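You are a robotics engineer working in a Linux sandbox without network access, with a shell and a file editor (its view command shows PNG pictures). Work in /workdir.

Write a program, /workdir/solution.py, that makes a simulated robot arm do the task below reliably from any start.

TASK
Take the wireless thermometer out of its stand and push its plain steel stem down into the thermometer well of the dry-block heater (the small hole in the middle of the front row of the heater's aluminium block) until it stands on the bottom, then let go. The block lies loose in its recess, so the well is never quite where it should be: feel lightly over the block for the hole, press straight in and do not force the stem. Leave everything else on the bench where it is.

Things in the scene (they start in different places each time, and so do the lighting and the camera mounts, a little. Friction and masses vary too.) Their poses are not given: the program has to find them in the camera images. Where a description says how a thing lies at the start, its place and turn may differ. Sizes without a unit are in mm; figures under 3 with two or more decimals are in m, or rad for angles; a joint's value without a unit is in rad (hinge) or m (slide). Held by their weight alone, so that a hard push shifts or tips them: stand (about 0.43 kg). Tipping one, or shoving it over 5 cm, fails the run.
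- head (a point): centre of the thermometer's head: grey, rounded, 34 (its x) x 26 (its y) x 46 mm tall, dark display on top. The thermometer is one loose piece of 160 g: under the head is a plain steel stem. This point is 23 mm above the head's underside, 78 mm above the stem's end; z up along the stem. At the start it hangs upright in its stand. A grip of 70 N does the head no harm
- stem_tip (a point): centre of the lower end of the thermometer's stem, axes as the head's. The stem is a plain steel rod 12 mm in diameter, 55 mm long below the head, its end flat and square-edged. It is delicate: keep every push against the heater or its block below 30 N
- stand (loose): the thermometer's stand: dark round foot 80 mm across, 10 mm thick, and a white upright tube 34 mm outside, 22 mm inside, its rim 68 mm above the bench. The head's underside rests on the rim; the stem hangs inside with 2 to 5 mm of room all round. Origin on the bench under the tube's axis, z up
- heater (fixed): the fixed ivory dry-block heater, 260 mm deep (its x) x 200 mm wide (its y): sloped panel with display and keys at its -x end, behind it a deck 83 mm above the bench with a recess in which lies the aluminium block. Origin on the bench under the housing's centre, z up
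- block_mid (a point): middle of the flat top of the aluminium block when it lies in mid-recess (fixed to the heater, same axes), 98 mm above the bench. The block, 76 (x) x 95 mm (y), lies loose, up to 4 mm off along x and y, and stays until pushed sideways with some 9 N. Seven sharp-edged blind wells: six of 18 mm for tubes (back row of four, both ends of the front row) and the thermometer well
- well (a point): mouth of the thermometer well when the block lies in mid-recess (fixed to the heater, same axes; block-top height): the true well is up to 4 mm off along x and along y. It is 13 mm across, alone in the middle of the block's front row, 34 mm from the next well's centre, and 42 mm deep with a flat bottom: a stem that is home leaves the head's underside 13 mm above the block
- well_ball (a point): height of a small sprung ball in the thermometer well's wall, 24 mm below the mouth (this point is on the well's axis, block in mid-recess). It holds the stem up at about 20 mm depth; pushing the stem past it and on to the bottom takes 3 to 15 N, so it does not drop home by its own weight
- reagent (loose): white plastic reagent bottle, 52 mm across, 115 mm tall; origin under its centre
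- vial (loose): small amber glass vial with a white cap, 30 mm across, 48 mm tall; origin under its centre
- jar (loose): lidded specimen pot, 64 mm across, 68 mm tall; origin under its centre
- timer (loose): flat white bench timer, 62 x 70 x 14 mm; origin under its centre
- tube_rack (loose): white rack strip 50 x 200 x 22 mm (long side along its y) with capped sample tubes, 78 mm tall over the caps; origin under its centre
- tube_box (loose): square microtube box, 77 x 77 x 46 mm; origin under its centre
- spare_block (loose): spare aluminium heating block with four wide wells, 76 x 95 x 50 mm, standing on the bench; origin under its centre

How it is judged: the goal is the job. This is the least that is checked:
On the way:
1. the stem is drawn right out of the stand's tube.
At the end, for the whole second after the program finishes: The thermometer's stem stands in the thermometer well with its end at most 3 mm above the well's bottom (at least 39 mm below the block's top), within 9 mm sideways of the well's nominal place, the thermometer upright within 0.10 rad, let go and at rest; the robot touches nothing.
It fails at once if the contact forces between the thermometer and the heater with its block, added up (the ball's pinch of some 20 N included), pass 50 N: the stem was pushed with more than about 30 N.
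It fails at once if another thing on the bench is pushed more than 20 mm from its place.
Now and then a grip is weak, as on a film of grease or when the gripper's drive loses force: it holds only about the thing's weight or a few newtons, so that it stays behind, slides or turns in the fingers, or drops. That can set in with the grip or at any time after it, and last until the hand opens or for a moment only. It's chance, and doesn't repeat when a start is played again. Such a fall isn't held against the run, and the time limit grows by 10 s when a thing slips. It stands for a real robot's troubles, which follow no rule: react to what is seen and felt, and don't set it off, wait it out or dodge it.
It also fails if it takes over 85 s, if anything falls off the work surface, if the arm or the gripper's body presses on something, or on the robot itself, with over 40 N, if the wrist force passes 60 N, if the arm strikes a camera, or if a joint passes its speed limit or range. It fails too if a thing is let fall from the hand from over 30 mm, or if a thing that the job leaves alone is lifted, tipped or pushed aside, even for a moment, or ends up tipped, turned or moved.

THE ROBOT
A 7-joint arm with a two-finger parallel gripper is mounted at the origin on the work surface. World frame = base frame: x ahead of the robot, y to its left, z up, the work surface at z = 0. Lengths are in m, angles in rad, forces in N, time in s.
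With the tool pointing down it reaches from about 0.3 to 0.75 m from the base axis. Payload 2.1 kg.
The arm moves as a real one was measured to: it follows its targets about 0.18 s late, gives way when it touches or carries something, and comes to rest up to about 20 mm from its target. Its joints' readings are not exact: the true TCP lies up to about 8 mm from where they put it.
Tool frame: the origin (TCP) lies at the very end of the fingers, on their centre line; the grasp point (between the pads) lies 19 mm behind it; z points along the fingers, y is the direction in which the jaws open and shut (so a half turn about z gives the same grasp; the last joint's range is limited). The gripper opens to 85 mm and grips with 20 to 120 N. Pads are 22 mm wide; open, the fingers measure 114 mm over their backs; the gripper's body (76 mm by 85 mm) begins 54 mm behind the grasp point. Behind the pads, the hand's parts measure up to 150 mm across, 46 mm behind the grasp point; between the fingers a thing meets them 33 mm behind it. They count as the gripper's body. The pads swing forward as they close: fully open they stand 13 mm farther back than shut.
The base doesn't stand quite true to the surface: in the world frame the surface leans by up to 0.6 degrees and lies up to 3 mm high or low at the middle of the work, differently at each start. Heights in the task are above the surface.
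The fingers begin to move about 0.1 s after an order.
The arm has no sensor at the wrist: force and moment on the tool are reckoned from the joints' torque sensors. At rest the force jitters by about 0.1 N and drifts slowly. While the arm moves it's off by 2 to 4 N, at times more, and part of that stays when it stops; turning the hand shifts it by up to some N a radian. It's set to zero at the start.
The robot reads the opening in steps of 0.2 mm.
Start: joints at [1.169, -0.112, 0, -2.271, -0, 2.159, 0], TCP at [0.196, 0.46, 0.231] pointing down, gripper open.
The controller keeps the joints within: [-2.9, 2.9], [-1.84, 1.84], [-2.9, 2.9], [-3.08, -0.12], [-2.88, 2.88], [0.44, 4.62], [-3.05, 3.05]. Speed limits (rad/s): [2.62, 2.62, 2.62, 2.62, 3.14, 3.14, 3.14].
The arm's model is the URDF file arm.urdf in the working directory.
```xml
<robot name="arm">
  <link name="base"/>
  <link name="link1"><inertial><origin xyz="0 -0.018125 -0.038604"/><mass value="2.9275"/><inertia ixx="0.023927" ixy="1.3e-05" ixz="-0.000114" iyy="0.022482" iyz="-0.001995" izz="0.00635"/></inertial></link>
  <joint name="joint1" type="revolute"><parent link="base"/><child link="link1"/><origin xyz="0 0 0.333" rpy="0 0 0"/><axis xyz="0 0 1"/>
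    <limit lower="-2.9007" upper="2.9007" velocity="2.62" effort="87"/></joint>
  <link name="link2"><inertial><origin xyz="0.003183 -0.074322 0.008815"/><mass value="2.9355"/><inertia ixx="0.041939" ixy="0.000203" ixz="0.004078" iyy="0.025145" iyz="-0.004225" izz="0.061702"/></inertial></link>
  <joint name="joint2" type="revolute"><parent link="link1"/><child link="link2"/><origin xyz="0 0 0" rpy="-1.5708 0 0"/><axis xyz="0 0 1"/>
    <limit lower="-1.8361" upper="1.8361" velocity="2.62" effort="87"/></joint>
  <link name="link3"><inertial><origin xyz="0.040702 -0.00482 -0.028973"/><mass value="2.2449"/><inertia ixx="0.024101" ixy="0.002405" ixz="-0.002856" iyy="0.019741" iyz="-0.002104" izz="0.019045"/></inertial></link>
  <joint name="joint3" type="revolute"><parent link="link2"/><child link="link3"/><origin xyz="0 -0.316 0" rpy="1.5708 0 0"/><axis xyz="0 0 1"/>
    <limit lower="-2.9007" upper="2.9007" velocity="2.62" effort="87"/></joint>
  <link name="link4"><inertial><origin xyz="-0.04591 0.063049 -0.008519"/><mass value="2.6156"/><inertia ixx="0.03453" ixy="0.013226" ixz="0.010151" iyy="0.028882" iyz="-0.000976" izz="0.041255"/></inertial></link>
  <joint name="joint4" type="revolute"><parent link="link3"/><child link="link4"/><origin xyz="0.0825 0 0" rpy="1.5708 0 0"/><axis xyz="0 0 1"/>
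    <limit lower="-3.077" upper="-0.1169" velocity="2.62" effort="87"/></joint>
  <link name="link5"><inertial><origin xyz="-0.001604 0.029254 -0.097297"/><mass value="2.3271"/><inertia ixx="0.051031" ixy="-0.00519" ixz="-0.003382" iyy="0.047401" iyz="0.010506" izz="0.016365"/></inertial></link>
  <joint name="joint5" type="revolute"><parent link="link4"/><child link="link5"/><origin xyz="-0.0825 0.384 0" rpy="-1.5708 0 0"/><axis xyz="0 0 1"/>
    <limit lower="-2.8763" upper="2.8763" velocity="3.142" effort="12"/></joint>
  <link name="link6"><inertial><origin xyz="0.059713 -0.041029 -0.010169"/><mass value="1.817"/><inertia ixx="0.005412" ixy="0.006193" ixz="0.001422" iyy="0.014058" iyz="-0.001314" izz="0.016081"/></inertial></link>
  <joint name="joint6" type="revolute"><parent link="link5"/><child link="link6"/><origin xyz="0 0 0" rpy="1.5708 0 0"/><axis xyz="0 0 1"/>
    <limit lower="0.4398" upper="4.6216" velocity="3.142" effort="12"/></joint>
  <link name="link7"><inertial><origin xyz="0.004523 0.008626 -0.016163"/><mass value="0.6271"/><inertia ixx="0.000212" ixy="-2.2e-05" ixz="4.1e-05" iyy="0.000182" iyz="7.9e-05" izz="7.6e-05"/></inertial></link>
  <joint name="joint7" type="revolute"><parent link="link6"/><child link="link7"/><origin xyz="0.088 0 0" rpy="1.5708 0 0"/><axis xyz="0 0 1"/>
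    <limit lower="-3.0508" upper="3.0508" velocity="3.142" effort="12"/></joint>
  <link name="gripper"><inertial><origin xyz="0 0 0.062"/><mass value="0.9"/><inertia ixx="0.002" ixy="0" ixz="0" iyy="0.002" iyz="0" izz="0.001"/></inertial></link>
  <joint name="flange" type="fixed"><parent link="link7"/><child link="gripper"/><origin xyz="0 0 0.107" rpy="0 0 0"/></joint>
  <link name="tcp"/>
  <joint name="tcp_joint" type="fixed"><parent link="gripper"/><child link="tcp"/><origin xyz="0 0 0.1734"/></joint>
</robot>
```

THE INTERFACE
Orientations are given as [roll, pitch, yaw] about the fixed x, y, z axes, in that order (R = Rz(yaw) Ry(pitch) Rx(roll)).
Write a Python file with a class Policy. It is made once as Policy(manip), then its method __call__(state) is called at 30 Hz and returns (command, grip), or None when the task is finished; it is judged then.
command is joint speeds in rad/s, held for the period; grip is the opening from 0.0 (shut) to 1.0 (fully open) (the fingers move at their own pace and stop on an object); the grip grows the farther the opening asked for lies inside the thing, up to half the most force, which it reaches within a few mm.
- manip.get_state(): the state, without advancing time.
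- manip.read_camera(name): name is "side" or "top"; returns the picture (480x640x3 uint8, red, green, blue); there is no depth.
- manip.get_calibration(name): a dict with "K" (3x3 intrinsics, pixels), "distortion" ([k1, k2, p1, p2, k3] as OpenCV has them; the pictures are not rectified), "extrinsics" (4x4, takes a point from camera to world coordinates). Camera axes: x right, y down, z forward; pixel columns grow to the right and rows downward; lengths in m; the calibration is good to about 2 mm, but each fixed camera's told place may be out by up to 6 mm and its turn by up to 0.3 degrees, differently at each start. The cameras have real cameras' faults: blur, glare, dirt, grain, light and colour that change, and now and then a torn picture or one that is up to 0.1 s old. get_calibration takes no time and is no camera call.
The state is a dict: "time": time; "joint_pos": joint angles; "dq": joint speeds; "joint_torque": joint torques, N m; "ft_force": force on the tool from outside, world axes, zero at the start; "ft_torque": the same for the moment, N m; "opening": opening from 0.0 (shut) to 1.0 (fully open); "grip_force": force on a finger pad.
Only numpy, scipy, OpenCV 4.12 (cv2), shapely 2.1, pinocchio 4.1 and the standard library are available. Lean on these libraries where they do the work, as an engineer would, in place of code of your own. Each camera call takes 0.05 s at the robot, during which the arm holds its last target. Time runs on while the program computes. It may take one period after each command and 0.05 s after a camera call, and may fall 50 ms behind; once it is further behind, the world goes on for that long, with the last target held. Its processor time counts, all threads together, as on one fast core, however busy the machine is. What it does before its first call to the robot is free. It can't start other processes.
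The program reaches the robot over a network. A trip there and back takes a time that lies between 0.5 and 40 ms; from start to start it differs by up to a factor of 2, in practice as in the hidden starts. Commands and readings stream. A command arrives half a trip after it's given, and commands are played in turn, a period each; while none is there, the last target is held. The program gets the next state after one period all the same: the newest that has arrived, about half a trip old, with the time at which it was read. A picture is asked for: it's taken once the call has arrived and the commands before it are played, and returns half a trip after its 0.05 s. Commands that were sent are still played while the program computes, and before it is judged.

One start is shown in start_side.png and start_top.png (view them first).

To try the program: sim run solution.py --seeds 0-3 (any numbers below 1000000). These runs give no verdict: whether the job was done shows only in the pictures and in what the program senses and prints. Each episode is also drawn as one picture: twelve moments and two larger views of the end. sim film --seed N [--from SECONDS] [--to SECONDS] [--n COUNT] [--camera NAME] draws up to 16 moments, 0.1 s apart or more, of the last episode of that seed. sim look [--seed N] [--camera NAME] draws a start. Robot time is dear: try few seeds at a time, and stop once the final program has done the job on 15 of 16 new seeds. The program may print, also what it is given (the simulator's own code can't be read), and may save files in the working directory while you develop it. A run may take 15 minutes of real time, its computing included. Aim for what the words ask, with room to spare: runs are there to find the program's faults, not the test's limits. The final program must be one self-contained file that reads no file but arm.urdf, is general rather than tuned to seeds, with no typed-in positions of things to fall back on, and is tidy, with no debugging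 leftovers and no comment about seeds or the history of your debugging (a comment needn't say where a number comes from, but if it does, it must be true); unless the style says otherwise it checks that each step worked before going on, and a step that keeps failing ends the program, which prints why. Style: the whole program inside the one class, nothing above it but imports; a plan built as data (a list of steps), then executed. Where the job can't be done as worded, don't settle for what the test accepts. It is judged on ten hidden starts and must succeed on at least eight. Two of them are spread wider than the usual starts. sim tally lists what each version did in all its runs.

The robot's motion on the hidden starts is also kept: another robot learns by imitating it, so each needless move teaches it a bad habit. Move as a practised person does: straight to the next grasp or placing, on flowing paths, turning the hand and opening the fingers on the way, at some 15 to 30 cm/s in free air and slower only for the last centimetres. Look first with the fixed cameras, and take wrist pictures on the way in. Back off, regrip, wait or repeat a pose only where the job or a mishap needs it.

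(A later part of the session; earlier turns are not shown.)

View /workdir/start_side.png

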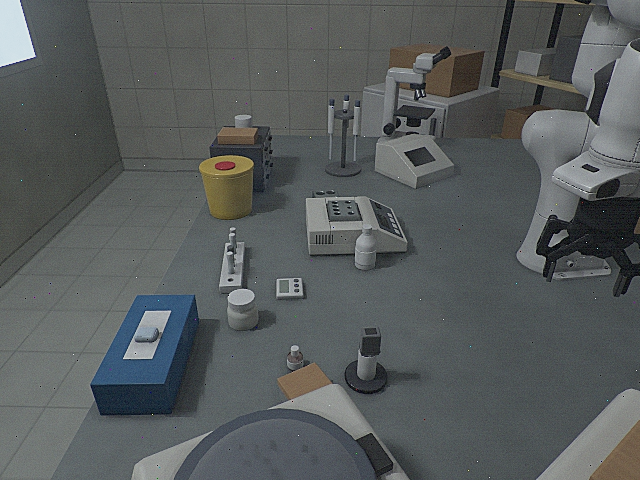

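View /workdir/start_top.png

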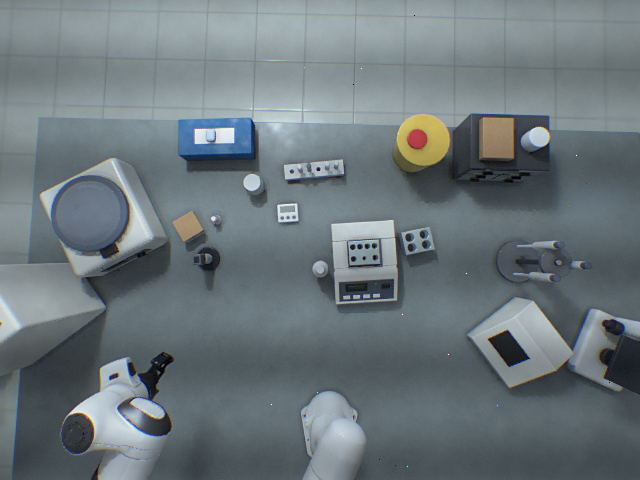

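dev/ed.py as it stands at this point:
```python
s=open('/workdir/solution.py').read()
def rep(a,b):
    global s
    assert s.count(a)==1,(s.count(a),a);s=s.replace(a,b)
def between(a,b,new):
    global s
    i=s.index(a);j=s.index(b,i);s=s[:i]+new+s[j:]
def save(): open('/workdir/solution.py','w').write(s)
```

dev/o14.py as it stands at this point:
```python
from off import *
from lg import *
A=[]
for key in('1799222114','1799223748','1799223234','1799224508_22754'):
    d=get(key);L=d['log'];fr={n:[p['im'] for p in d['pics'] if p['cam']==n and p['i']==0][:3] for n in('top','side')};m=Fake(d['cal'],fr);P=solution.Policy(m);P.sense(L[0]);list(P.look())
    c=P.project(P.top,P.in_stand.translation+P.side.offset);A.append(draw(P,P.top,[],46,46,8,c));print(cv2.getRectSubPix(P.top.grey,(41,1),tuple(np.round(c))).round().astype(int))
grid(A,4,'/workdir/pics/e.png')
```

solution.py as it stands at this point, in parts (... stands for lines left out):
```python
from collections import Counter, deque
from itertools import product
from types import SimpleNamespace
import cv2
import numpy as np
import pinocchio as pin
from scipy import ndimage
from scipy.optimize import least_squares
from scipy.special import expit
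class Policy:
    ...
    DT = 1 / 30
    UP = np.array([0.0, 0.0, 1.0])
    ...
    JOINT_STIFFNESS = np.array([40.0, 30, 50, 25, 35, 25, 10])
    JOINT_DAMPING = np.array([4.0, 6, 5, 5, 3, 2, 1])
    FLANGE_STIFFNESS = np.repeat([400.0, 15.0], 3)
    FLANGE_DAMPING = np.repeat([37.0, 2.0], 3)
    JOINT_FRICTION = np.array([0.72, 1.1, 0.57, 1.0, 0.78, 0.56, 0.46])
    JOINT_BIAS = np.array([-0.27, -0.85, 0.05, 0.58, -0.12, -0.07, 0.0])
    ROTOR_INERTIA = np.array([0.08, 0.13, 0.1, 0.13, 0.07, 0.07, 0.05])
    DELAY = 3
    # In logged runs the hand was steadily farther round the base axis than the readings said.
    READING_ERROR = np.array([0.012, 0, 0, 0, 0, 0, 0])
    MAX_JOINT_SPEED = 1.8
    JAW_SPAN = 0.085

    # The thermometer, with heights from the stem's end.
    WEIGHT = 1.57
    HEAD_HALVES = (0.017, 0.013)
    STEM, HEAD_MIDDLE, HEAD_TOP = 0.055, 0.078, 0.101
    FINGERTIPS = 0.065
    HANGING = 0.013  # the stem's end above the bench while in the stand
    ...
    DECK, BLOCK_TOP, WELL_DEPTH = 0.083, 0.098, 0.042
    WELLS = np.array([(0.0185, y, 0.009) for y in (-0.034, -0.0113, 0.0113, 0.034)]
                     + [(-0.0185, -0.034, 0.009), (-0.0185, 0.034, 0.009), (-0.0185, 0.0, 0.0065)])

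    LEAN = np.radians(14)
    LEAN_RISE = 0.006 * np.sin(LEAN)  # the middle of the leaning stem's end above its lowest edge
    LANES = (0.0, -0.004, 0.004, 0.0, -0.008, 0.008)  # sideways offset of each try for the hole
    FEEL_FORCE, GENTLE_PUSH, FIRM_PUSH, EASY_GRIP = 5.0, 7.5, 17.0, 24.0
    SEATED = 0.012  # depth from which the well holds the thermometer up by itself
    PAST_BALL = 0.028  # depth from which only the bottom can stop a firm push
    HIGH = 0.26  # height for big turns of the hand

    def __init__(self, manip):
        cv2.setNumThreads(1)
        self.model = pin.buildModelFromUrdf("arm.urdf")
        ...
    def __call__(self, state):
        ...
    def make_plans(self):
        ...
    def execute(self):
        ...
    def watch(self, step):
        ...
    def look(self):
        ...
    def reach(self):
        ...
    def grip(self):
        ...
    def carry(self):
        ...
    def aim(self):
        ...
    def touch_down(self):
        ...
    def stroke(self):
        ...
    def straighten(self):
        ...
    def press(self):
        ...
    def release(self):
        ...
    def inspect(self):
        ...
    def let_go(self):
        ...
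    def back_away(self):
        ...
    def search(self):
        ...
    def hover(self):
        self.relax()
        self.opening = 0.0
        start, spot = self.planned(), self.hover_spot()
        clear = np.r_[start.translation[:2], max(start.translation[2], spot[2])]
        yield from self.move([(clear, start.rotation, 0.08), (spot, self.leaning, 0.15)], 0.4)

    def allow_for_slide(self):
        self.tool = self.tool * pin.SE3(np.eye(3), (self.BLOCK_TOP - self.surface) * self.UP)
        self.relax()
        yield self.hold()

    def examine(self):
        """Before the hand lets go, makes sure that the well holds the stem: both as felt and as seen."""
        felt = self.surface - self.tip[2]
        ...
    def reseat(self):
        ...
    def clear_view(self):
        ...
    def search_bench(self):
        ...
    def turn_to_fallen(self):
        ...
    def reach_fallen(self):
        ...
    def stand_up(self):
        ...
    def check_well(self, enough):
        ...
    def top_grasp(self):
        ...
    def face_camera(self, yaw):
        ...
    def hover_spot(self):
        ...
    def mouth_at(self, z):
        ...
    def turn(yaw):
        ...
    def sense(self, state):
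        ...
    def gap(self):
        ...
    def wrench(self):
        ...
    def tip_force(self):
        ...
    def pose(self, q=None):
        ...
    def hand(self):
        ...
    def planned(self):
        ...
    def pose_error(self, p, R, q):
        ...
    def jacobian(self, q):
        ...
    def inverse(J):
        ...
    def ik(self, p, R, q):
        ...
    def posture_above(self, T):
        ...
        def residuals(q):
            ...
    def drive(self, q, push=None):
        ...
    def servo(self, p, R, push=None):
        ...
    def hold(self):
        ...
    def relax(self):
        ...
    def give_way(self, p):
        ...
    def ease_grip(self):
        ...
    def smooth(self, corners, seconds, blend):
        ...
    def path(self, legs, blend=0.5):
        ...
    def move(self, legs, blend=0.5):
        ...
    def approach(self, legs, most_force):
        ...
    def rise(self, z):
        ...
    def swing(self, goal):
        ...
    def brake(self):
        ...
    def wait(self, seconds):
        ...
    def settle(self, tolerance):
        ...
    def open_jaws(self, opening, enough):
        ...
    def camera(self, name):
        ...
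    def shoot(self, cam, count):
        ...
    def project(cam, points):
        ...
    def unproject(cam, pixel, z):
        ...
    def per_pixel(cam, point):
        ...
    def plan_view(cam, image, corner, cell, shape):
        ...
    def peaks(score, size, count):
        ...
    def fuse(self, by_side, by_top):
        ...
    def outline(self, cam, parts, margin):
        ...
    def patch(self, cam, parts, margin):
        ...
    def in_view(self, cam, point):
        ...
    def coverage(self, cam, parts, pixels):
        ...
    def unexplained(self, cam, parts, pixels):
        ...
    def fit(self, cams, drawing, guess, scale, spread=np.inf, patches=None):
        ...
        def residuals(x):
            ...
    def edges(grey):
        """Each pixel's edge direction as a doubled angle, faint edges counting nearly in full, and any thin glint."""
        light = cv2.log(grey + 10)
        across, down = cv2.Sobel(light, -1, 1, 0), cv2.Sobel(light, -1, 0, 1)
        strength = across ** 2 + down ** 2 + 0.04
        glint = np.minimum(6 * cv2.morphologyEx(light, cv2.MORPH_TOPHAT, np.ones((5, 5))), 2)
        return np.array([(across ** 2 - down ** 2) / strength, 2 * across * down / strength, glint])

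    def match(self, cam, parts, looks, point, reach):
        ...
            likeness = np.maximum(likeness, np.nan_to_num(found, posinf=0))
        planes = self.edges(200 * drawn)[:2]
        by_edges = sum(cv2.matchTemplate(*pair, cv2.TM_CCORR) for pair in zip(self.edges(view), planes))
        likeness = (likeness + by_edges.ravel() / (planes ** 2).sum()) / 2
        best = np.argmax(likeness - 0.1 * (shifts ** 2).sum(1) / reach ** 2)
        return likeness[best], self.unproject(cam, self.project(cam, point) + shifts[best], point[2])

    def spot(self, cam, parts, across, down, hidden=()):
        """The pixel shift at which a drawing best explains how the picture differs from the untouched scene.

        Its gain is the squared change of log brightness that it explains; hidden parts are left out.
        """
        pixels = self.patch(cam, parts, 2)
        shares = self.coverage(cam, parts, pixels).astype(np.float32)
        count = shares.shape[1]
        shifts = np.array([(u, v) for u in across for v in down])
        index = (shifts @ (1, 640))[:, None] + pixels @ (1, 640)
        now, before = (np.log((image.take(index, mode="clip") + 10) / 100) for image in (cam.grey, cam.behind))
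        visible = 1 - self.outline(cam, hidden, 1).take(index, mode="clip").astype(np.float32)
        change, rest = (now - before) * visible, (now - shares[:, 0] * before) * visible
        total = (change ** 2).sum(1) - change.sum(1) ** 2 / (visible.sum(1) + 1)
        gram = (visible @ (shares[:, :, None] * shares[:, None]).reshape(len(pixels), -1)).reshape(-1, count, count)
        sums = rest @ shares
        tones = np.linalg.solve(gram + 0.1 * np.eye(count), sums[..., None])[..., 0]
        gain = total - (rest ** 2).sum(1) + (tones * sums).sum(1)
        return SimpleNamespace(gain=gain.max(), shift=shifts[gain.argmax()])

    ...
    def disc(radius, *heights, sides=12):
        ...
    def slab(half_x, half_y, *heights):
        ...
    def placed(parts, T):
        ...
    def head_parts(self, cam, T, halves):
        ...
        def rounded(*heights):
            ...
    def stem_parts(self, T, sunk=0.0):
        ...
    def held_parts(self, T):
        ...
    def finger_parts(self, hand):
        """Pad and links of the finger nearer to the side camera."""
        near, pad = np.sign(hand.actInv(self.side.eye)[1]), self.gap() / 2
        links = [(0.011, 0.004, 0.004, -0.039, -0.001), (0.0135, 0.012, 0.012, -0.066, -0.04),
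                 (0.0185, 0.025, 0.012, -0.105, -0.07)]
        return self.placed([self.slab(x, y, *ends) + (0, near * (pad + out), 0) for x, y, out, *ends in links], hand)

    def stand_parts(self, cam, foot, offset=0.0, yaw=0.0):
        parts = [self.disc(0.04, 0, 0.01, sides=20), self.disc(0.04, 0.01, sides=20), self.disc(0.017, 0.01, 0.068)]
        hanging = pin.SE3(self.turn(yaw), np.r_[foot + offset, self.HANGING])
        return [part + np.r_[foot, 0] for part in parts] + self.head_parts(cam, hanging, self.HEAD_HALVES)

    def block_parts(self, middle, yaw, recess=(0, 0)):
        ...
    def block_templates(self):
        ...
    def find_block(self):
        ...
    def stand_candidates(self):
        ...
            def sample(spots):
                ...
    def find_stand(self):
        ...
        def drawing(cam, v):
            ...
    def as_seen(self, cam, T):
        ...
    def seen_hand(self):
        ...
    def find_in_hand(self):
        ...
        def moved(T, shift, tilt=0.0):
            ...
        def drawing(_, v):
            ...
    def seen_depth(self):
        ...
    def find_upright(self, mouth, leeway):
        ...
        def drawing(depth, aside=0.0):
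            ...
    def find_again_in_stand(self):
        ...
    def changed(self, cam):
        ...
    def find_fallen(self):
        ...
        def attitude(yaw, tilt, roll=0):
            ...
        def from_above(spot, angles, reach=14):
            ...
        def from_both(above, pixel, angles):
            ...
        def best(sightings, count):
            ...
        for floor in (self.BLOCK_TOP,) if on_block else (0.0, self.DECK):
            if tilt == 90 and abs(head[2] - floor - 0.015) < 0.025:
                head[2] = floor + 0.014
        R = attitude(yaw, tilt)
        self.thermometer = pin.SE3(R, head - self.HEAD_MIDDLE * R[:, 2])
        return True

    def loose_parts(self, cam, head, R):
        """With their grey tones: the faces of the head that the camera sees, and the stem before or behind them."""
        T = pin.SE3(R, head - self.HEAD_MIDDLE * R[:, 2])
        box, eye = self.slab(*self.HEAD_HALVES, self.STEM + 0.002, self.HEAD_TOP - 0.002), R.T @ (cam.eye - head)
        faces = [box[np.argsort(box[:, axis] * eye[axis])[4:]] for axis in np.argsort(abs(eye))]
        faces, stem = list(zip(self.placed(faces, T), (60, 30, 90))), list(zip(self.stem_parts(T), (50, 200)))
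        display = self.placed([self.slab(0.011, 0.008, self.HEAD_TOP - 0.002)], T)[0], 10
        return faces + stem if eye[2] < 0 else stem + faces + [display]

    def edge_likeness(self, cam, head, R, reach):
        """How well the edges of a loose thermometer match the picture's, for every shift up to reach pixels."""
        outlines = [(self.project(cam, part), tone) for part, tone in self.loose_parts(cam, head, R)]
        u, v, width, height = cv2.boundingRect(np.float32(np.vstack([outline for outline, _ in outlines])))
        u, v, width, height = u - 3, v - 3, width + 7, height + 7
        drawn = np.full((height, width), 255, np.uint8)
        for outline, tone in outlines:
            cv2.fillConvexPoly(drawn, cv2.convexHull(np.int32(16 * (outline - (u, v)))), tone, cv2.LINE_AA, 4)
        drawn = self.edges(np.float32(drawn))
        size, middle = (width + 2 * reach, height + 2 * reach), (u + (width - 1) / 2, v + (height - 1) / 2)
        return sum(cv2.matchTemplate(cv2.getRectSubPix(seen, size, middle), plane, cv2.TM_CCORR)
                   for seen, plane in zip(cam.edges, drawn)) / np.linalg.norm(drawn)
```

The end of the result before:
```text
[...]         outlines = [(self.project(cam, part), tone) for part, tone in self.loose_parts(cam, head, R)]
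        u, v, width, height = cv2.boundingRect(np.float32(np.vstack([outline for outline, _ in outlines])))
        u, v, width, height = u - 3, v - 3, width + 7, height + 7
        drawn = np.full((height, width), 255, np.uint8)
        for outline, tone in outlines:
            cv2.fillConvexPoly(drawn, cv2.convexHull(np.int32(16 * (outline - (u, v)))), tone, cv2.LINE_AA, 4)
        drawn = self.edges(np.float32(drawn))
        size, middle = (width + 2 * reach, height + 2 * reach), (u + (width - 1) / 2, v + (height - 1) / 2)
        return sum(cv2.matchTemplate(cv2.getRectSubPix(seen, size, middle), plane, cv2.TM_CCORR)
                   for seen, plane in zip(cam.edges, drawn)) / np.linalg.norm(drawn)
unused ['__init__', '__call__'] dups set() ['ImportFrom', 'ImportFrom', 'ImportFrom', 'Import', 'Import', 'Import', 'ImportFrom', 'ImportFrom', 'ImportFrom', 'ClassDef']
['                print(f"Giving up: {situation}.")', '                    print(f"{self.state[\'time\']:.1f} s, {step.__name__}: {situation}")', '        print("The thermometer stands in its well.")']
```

```bash
cd /workdir/dev && python3 - <<'EOF'
from ed import *
rep("    # In logged runs the hand was steadily farther round the base axis than the readings said.\n","    # As measured against the cameras, the hand lies farther round the base axis than the readings say.\n")
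rep('''    def allow_for_slide(self):
''','''    def allow_for_slide(self):
        """Takes the stem to stand out of the hand by as much more as it landed too early."""
''')
rep('''    def loose_parts(self''','''    def loose_parts(self''')
import ed
i=ed.s.index("    def loose_parts(self");j=ed.s.index("    def edge_likeness(");lp=ed.s[i:j];el=ed.s[j:];ed.s=ed.s[:i].rstrip()+"\n"
rep("    def stand_parts(self",lp+"    def stand_parts(self")
rep("    def spot(self",el+"\n    def spot(self")
rep('"""Each pixel\'s edge direction','"""Each pixel\'s edge direction')
rep("    FEEL_FORCE, GENTLE_PUSH, FIRM_PUSH, EASY_GRIP = 5.0, 7.5, 17.0, 24.0\n","    FEEL_FORCE, GENTLE_PUSH, FIRM_PUSH = 5.0, 7.5, 17.0\n    EASY_GRIP = 24.0  # force on a pad while the stem goes down the well\n")
save()
EOF
cd ..; sim run solution.py --seeds 200-203
```

```text
seed 200: ran (14.73 s, 0.53 s of it while the program computed)
  peaks (forces smoothed over 0.04 s; joint_speed as a share of its limit): {'wrist_N': 7.23, 'joint_speed': 0.29}
  printed:
    The thermometer stands in its well.
seed 201: ran (15.04 s, 0.5 s of it while the program computed)
  peaks (forces smoothed over 0.04 s; joint_speed as a share of its limit): {'wrist_N': 6.62, 'joint_speed': 0.25}
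  printed:
    The thermometer stands in its well.
seed 202: ran (14.68 s, 0.57 s of it while the program computed)
  peaks (forces smoothed over 0.04 s; joint_speed as a share of its limit): {'wrist_N': 5.54, 'joint_speed': 0.28}
  printed:
    The thermometer stands in its well.
seed 203: ran (15.72 s, 0.55 s of it while the program computed)
  peaks (forces smoothed over 0.04 s; joint_speed as a share of its limit): {'wrist_N': 8.26, 'joint_speed': 0.3}
  printed:
    The thermometer stands in its well.
seed 200 drawn, picture: /workdir/pics/film_101_200.png
seed 201 drawn, picture: /workdir/pics/film_101_201.png
seed 202 drawn, picture: /workdir/pics/film_101_202.png
seed 203 drawn, picture: /workdir/pics/film_101_203.png
4 run
```

```bash
cd /workdir; sim run solution.py --seeds 204-207 | grep -v drawn;  sim run solution.py --seeds 208-211 | grep -v drawn
```

View /workdir/pics/film_101_203.png

```text
seed 204: ran (15.3 s, 0.56 s of it while the program computed)
  peaks (forces smoothed over 0.04 s; joint_speed as a share of its limit): {'wrist_N': 6.43, 'joint_speed': 0.26}
  printed:
    The thermometer stands in its well.
seed 205: ran (15.29 s, 0.58 s of it while the program computed)
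  peaks (forces smoothed over 0.04 s; joint_speed as a share of its limit): {'wrist_N': 7.49, 'joint_speed': 0.27}
  printed:
    The thermometer stands in its well.
seed 206: ran (15.39 s, 0.62 s of it while the program computed)
  peaks (forces smoothed over 0.04 s; joint_speed as a share of its limit): {'wrist_N': 5.91, 'joint_speed': 0.32}
  printed:
    The thermometer stands in its well.
seed 207: ran (14.46 s, 0.62 s of it while the program computed)
  peaks (forces smoothed over 0.04 s; joint_speed as a share of its limit): {'wrist_N': 5.47, 'joint_speed': 0.25}
  printed:
    The thermometer stands in its well.
4 run
seed 208: ran (15.68 s, 0.61 s of it while the program computed)
  peaks (forces smoothed over 0.04 s; joint_speed as a share of its limit): {'wrist_N': 7.11, 'joint_speed': 0.31}
  printed:
    The thermometer stands in its well.
seed 209: ran (15.11 s, 0.6 s of it while the program computed)
  peaks (forces smoothed over 0.04 s; joint_speed as a share of its limit): {'wrist_N': 7.54, 'joint_speed': 0.28}
  printed:
    The thermometer stands in its well.
seed 210: ran (14.57 s, 0.53 s of it while the program computed)
  peaks (forces smoothed over 0.04 s; joint_speed as a share of its limit): {'wrist_N': 6.99, 'joint_speed': 0.31}
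  printed:
    The thermometer stands in its well.
seed 211: ran (15.77 s, 0.63 s of it while the program computed)
  peaks (forces smoothed over 0.04 s; joint_speed as a share of its limit): {'wrist_N': 5.68, 'joint_speed': 0.28}
  printed:
    The thermometer stands in its well.
4 run
```

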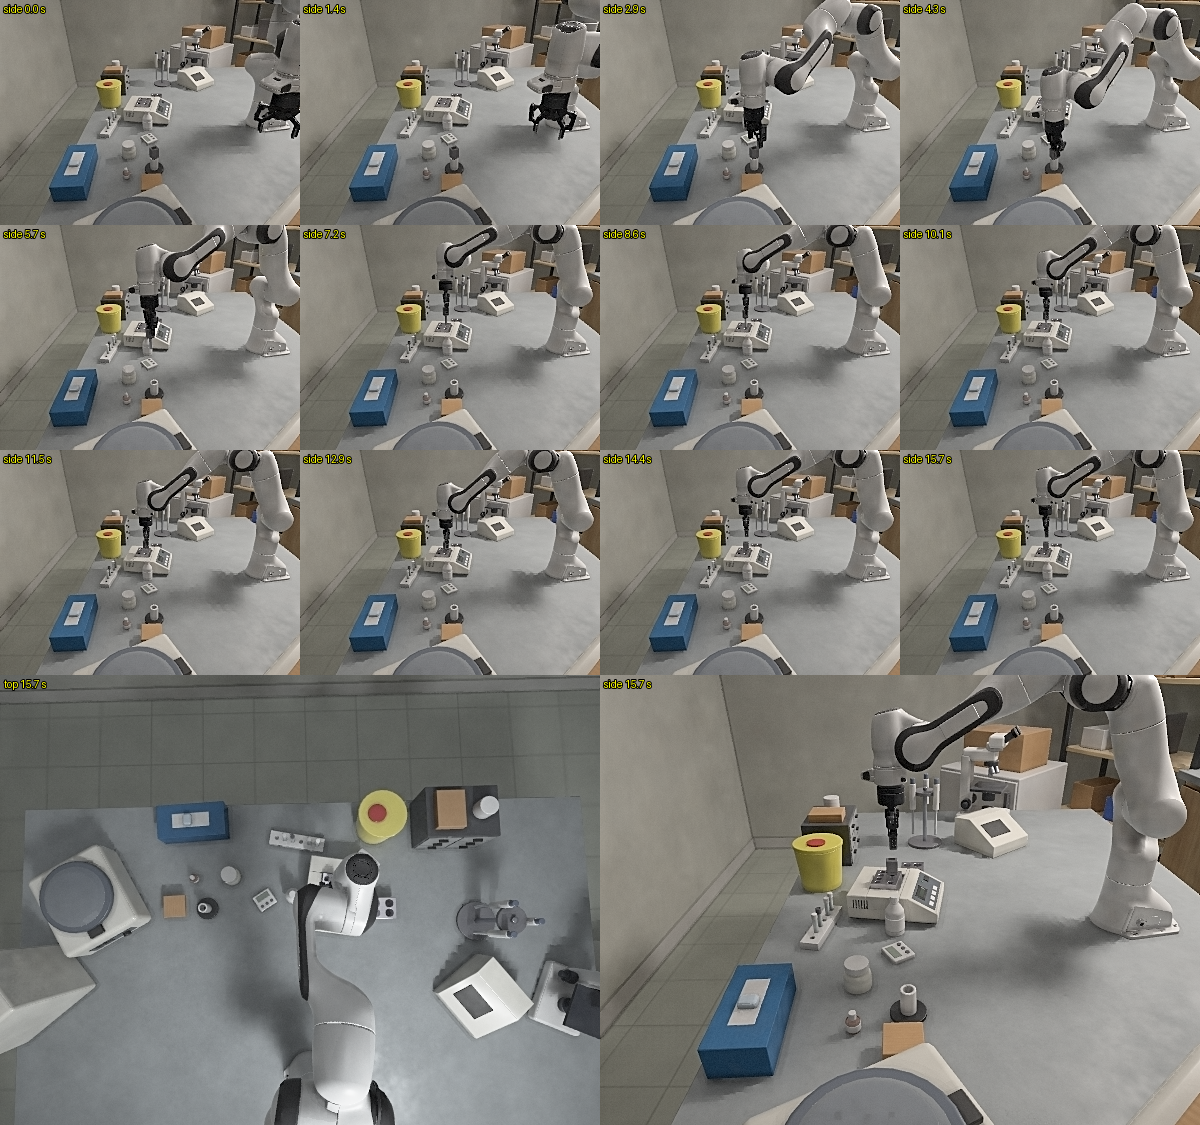

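```bash
cd /workdir; sim run solution.py --seeds 212-215 | grep -v drawn; python3 - <<'EOF'
import cv2,glob,numpy as np
A=[]
for s in range(200,216):
    im=cv2.imread(glob.glob('/workdir/pics/film_*_%d.png'%s)[0]);e=im[675:,600:]
    g=e.max(2);dark=cv2.blur((g<45).astype(np.float32),(9,45));dark[:110]=0;dark[215:]=0;dark[:,:262]=0;dark[:,400:]=0
    y,x=np.unravel_index(dark.argmax(),dark.shape)
    c=cv2.resize(e[y+15:y+110,x-47:x+48],None,fx=3.8,fy=3.8,interpolation=cv2.INTER_CUBIC);cv2.putText(c,str(s),(4,20),0,.7,(0,0,255),2);A.append(c)
cv2.imwrite('/workdir/pics/e.png',np.vstack([np.hstack(A[i:i+4]) for i in range(0,16,4)]))
EOF
sim tally
```

View /workdir/pics/e.png

```text
seed 212: ran (50.77 s, 6.67 s of it while the program computed)
  peaks (forces smoothed over 0.04 s; joint_speed as a share of its limit): {'wrist_N': 9.32, 'joint_speed': 0.4}
  printed:
    11.1 s, press: push ended at an odd depth
    11.5 s, examine: thermometer slid up in the fingers
    13.3 s, grip: no hold on the thermometer
    14.2 s, search: thermometer out of sight
    39.0 s, inspect: thermometer out of sight
    43.4 s, search_bench: thermometer out of sight
    47.0 s, search_bench: thermometer out of sight
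    Giving up: thermometer out of sight.
seed 213: ran (19.94 s, 0.67 s of it while the program computed)
  peaks (forces smoothed over 0.04 s; joint_speed as a share of its limit): {'wrist_N': 6.7, 'joint_speed': 0.32}
  printed:
    10.1 s, press: push ended at an odd depth
    10.1 s, examine: hole not found
    The thermometer stands in its well.
seed 214: ran (16.02 s, 0.61 s of it while the program computed)
  peaks (forces smoothed over 0.04 s; joint_speed as a share of its limit): {'wrist_N': 9.66, 'joint_speed': 0.26}
  printed:
    The thermometer stands in its well.
seed 215: ran (15.14 s, 0.37 s of it while the program computed)
  peaks (forces smoothed over 0.04 s; joint_speed as a share of its limit): {'wrist_N': 5.55, 'joint_speed': 0.27}
  printed:
    The thermometer stands in its well.
4 run
versions 1-14: 69 runs
version 15, dev/logged.py: 8 runs, on seeds 30-37; peak wrist force 19 N, highest fall 126 mm, largest shift of a thing to be left alone 40 mm
version 16, dev/logged.py: 2 runs, on seeds 23,37; peak wrist force 21 N, highest fall 112 mm, largest shift of a thing to be left alone 28 mm
version 17, dev/logged.py: 2 runs, on seeds 32,38; peak wrist force 20 N, highest fall 97 mm, largest shift of a thing to be left alone 12 mm
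version 18, dev/logged.py: 1 runs, on seeds 38; peak wrist force 7 N, highest fall 0 mm, largest shift of a thing to be left alone 0 mm
version 19, dev/logged.py: 1 runs, on seeds 39; peak wrist force 22 N, highest fall 37 mm, largest shift of a thing to be left alone 6 mm
version 20, dev/logged.py: 2 runs, on seeds 40-41; peak wrist force 16 N, highest fall 0 mm, largest shift of a thing to be left alone 0 mm
version 21, dev/logged.py: 2 runs, on seeds 40-41; peak wrist force 17 N, highest fall 0 mm, largest shift of a thing to be left alone 0 mm
version 22, dev/logged.py: 3 runs, on seeds 40,42-43; peak wrist force 9 N, highest fall 0 mm, largest shift of a thing to be left alone 0 mm
version 23, dev/logged.py: 4 runs, on seeds 32,40,44-45; peak wrist force 8 N, highest fall 0 mm, largest shift of a thing to be left alone 0 mm
version 24, dev/logged.py: 2 runs, on seeds 36,46; peak wrist force 9 N, highest fall 95 mm, largest shift of a thing to be left alone 0 mm
version 25, dev/logged.py: 1 runs, on seeds 47; peak wrist force 7 N, highest fall 0 mm, largest shift of a thing to be left alone 0 mm
version 26, solution.py as it stands: 16 runs, on seeds 200-215; peak wrist force 10 N, highest fall 31 mm, largest shift of a thing to be left alone 0 mm
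```

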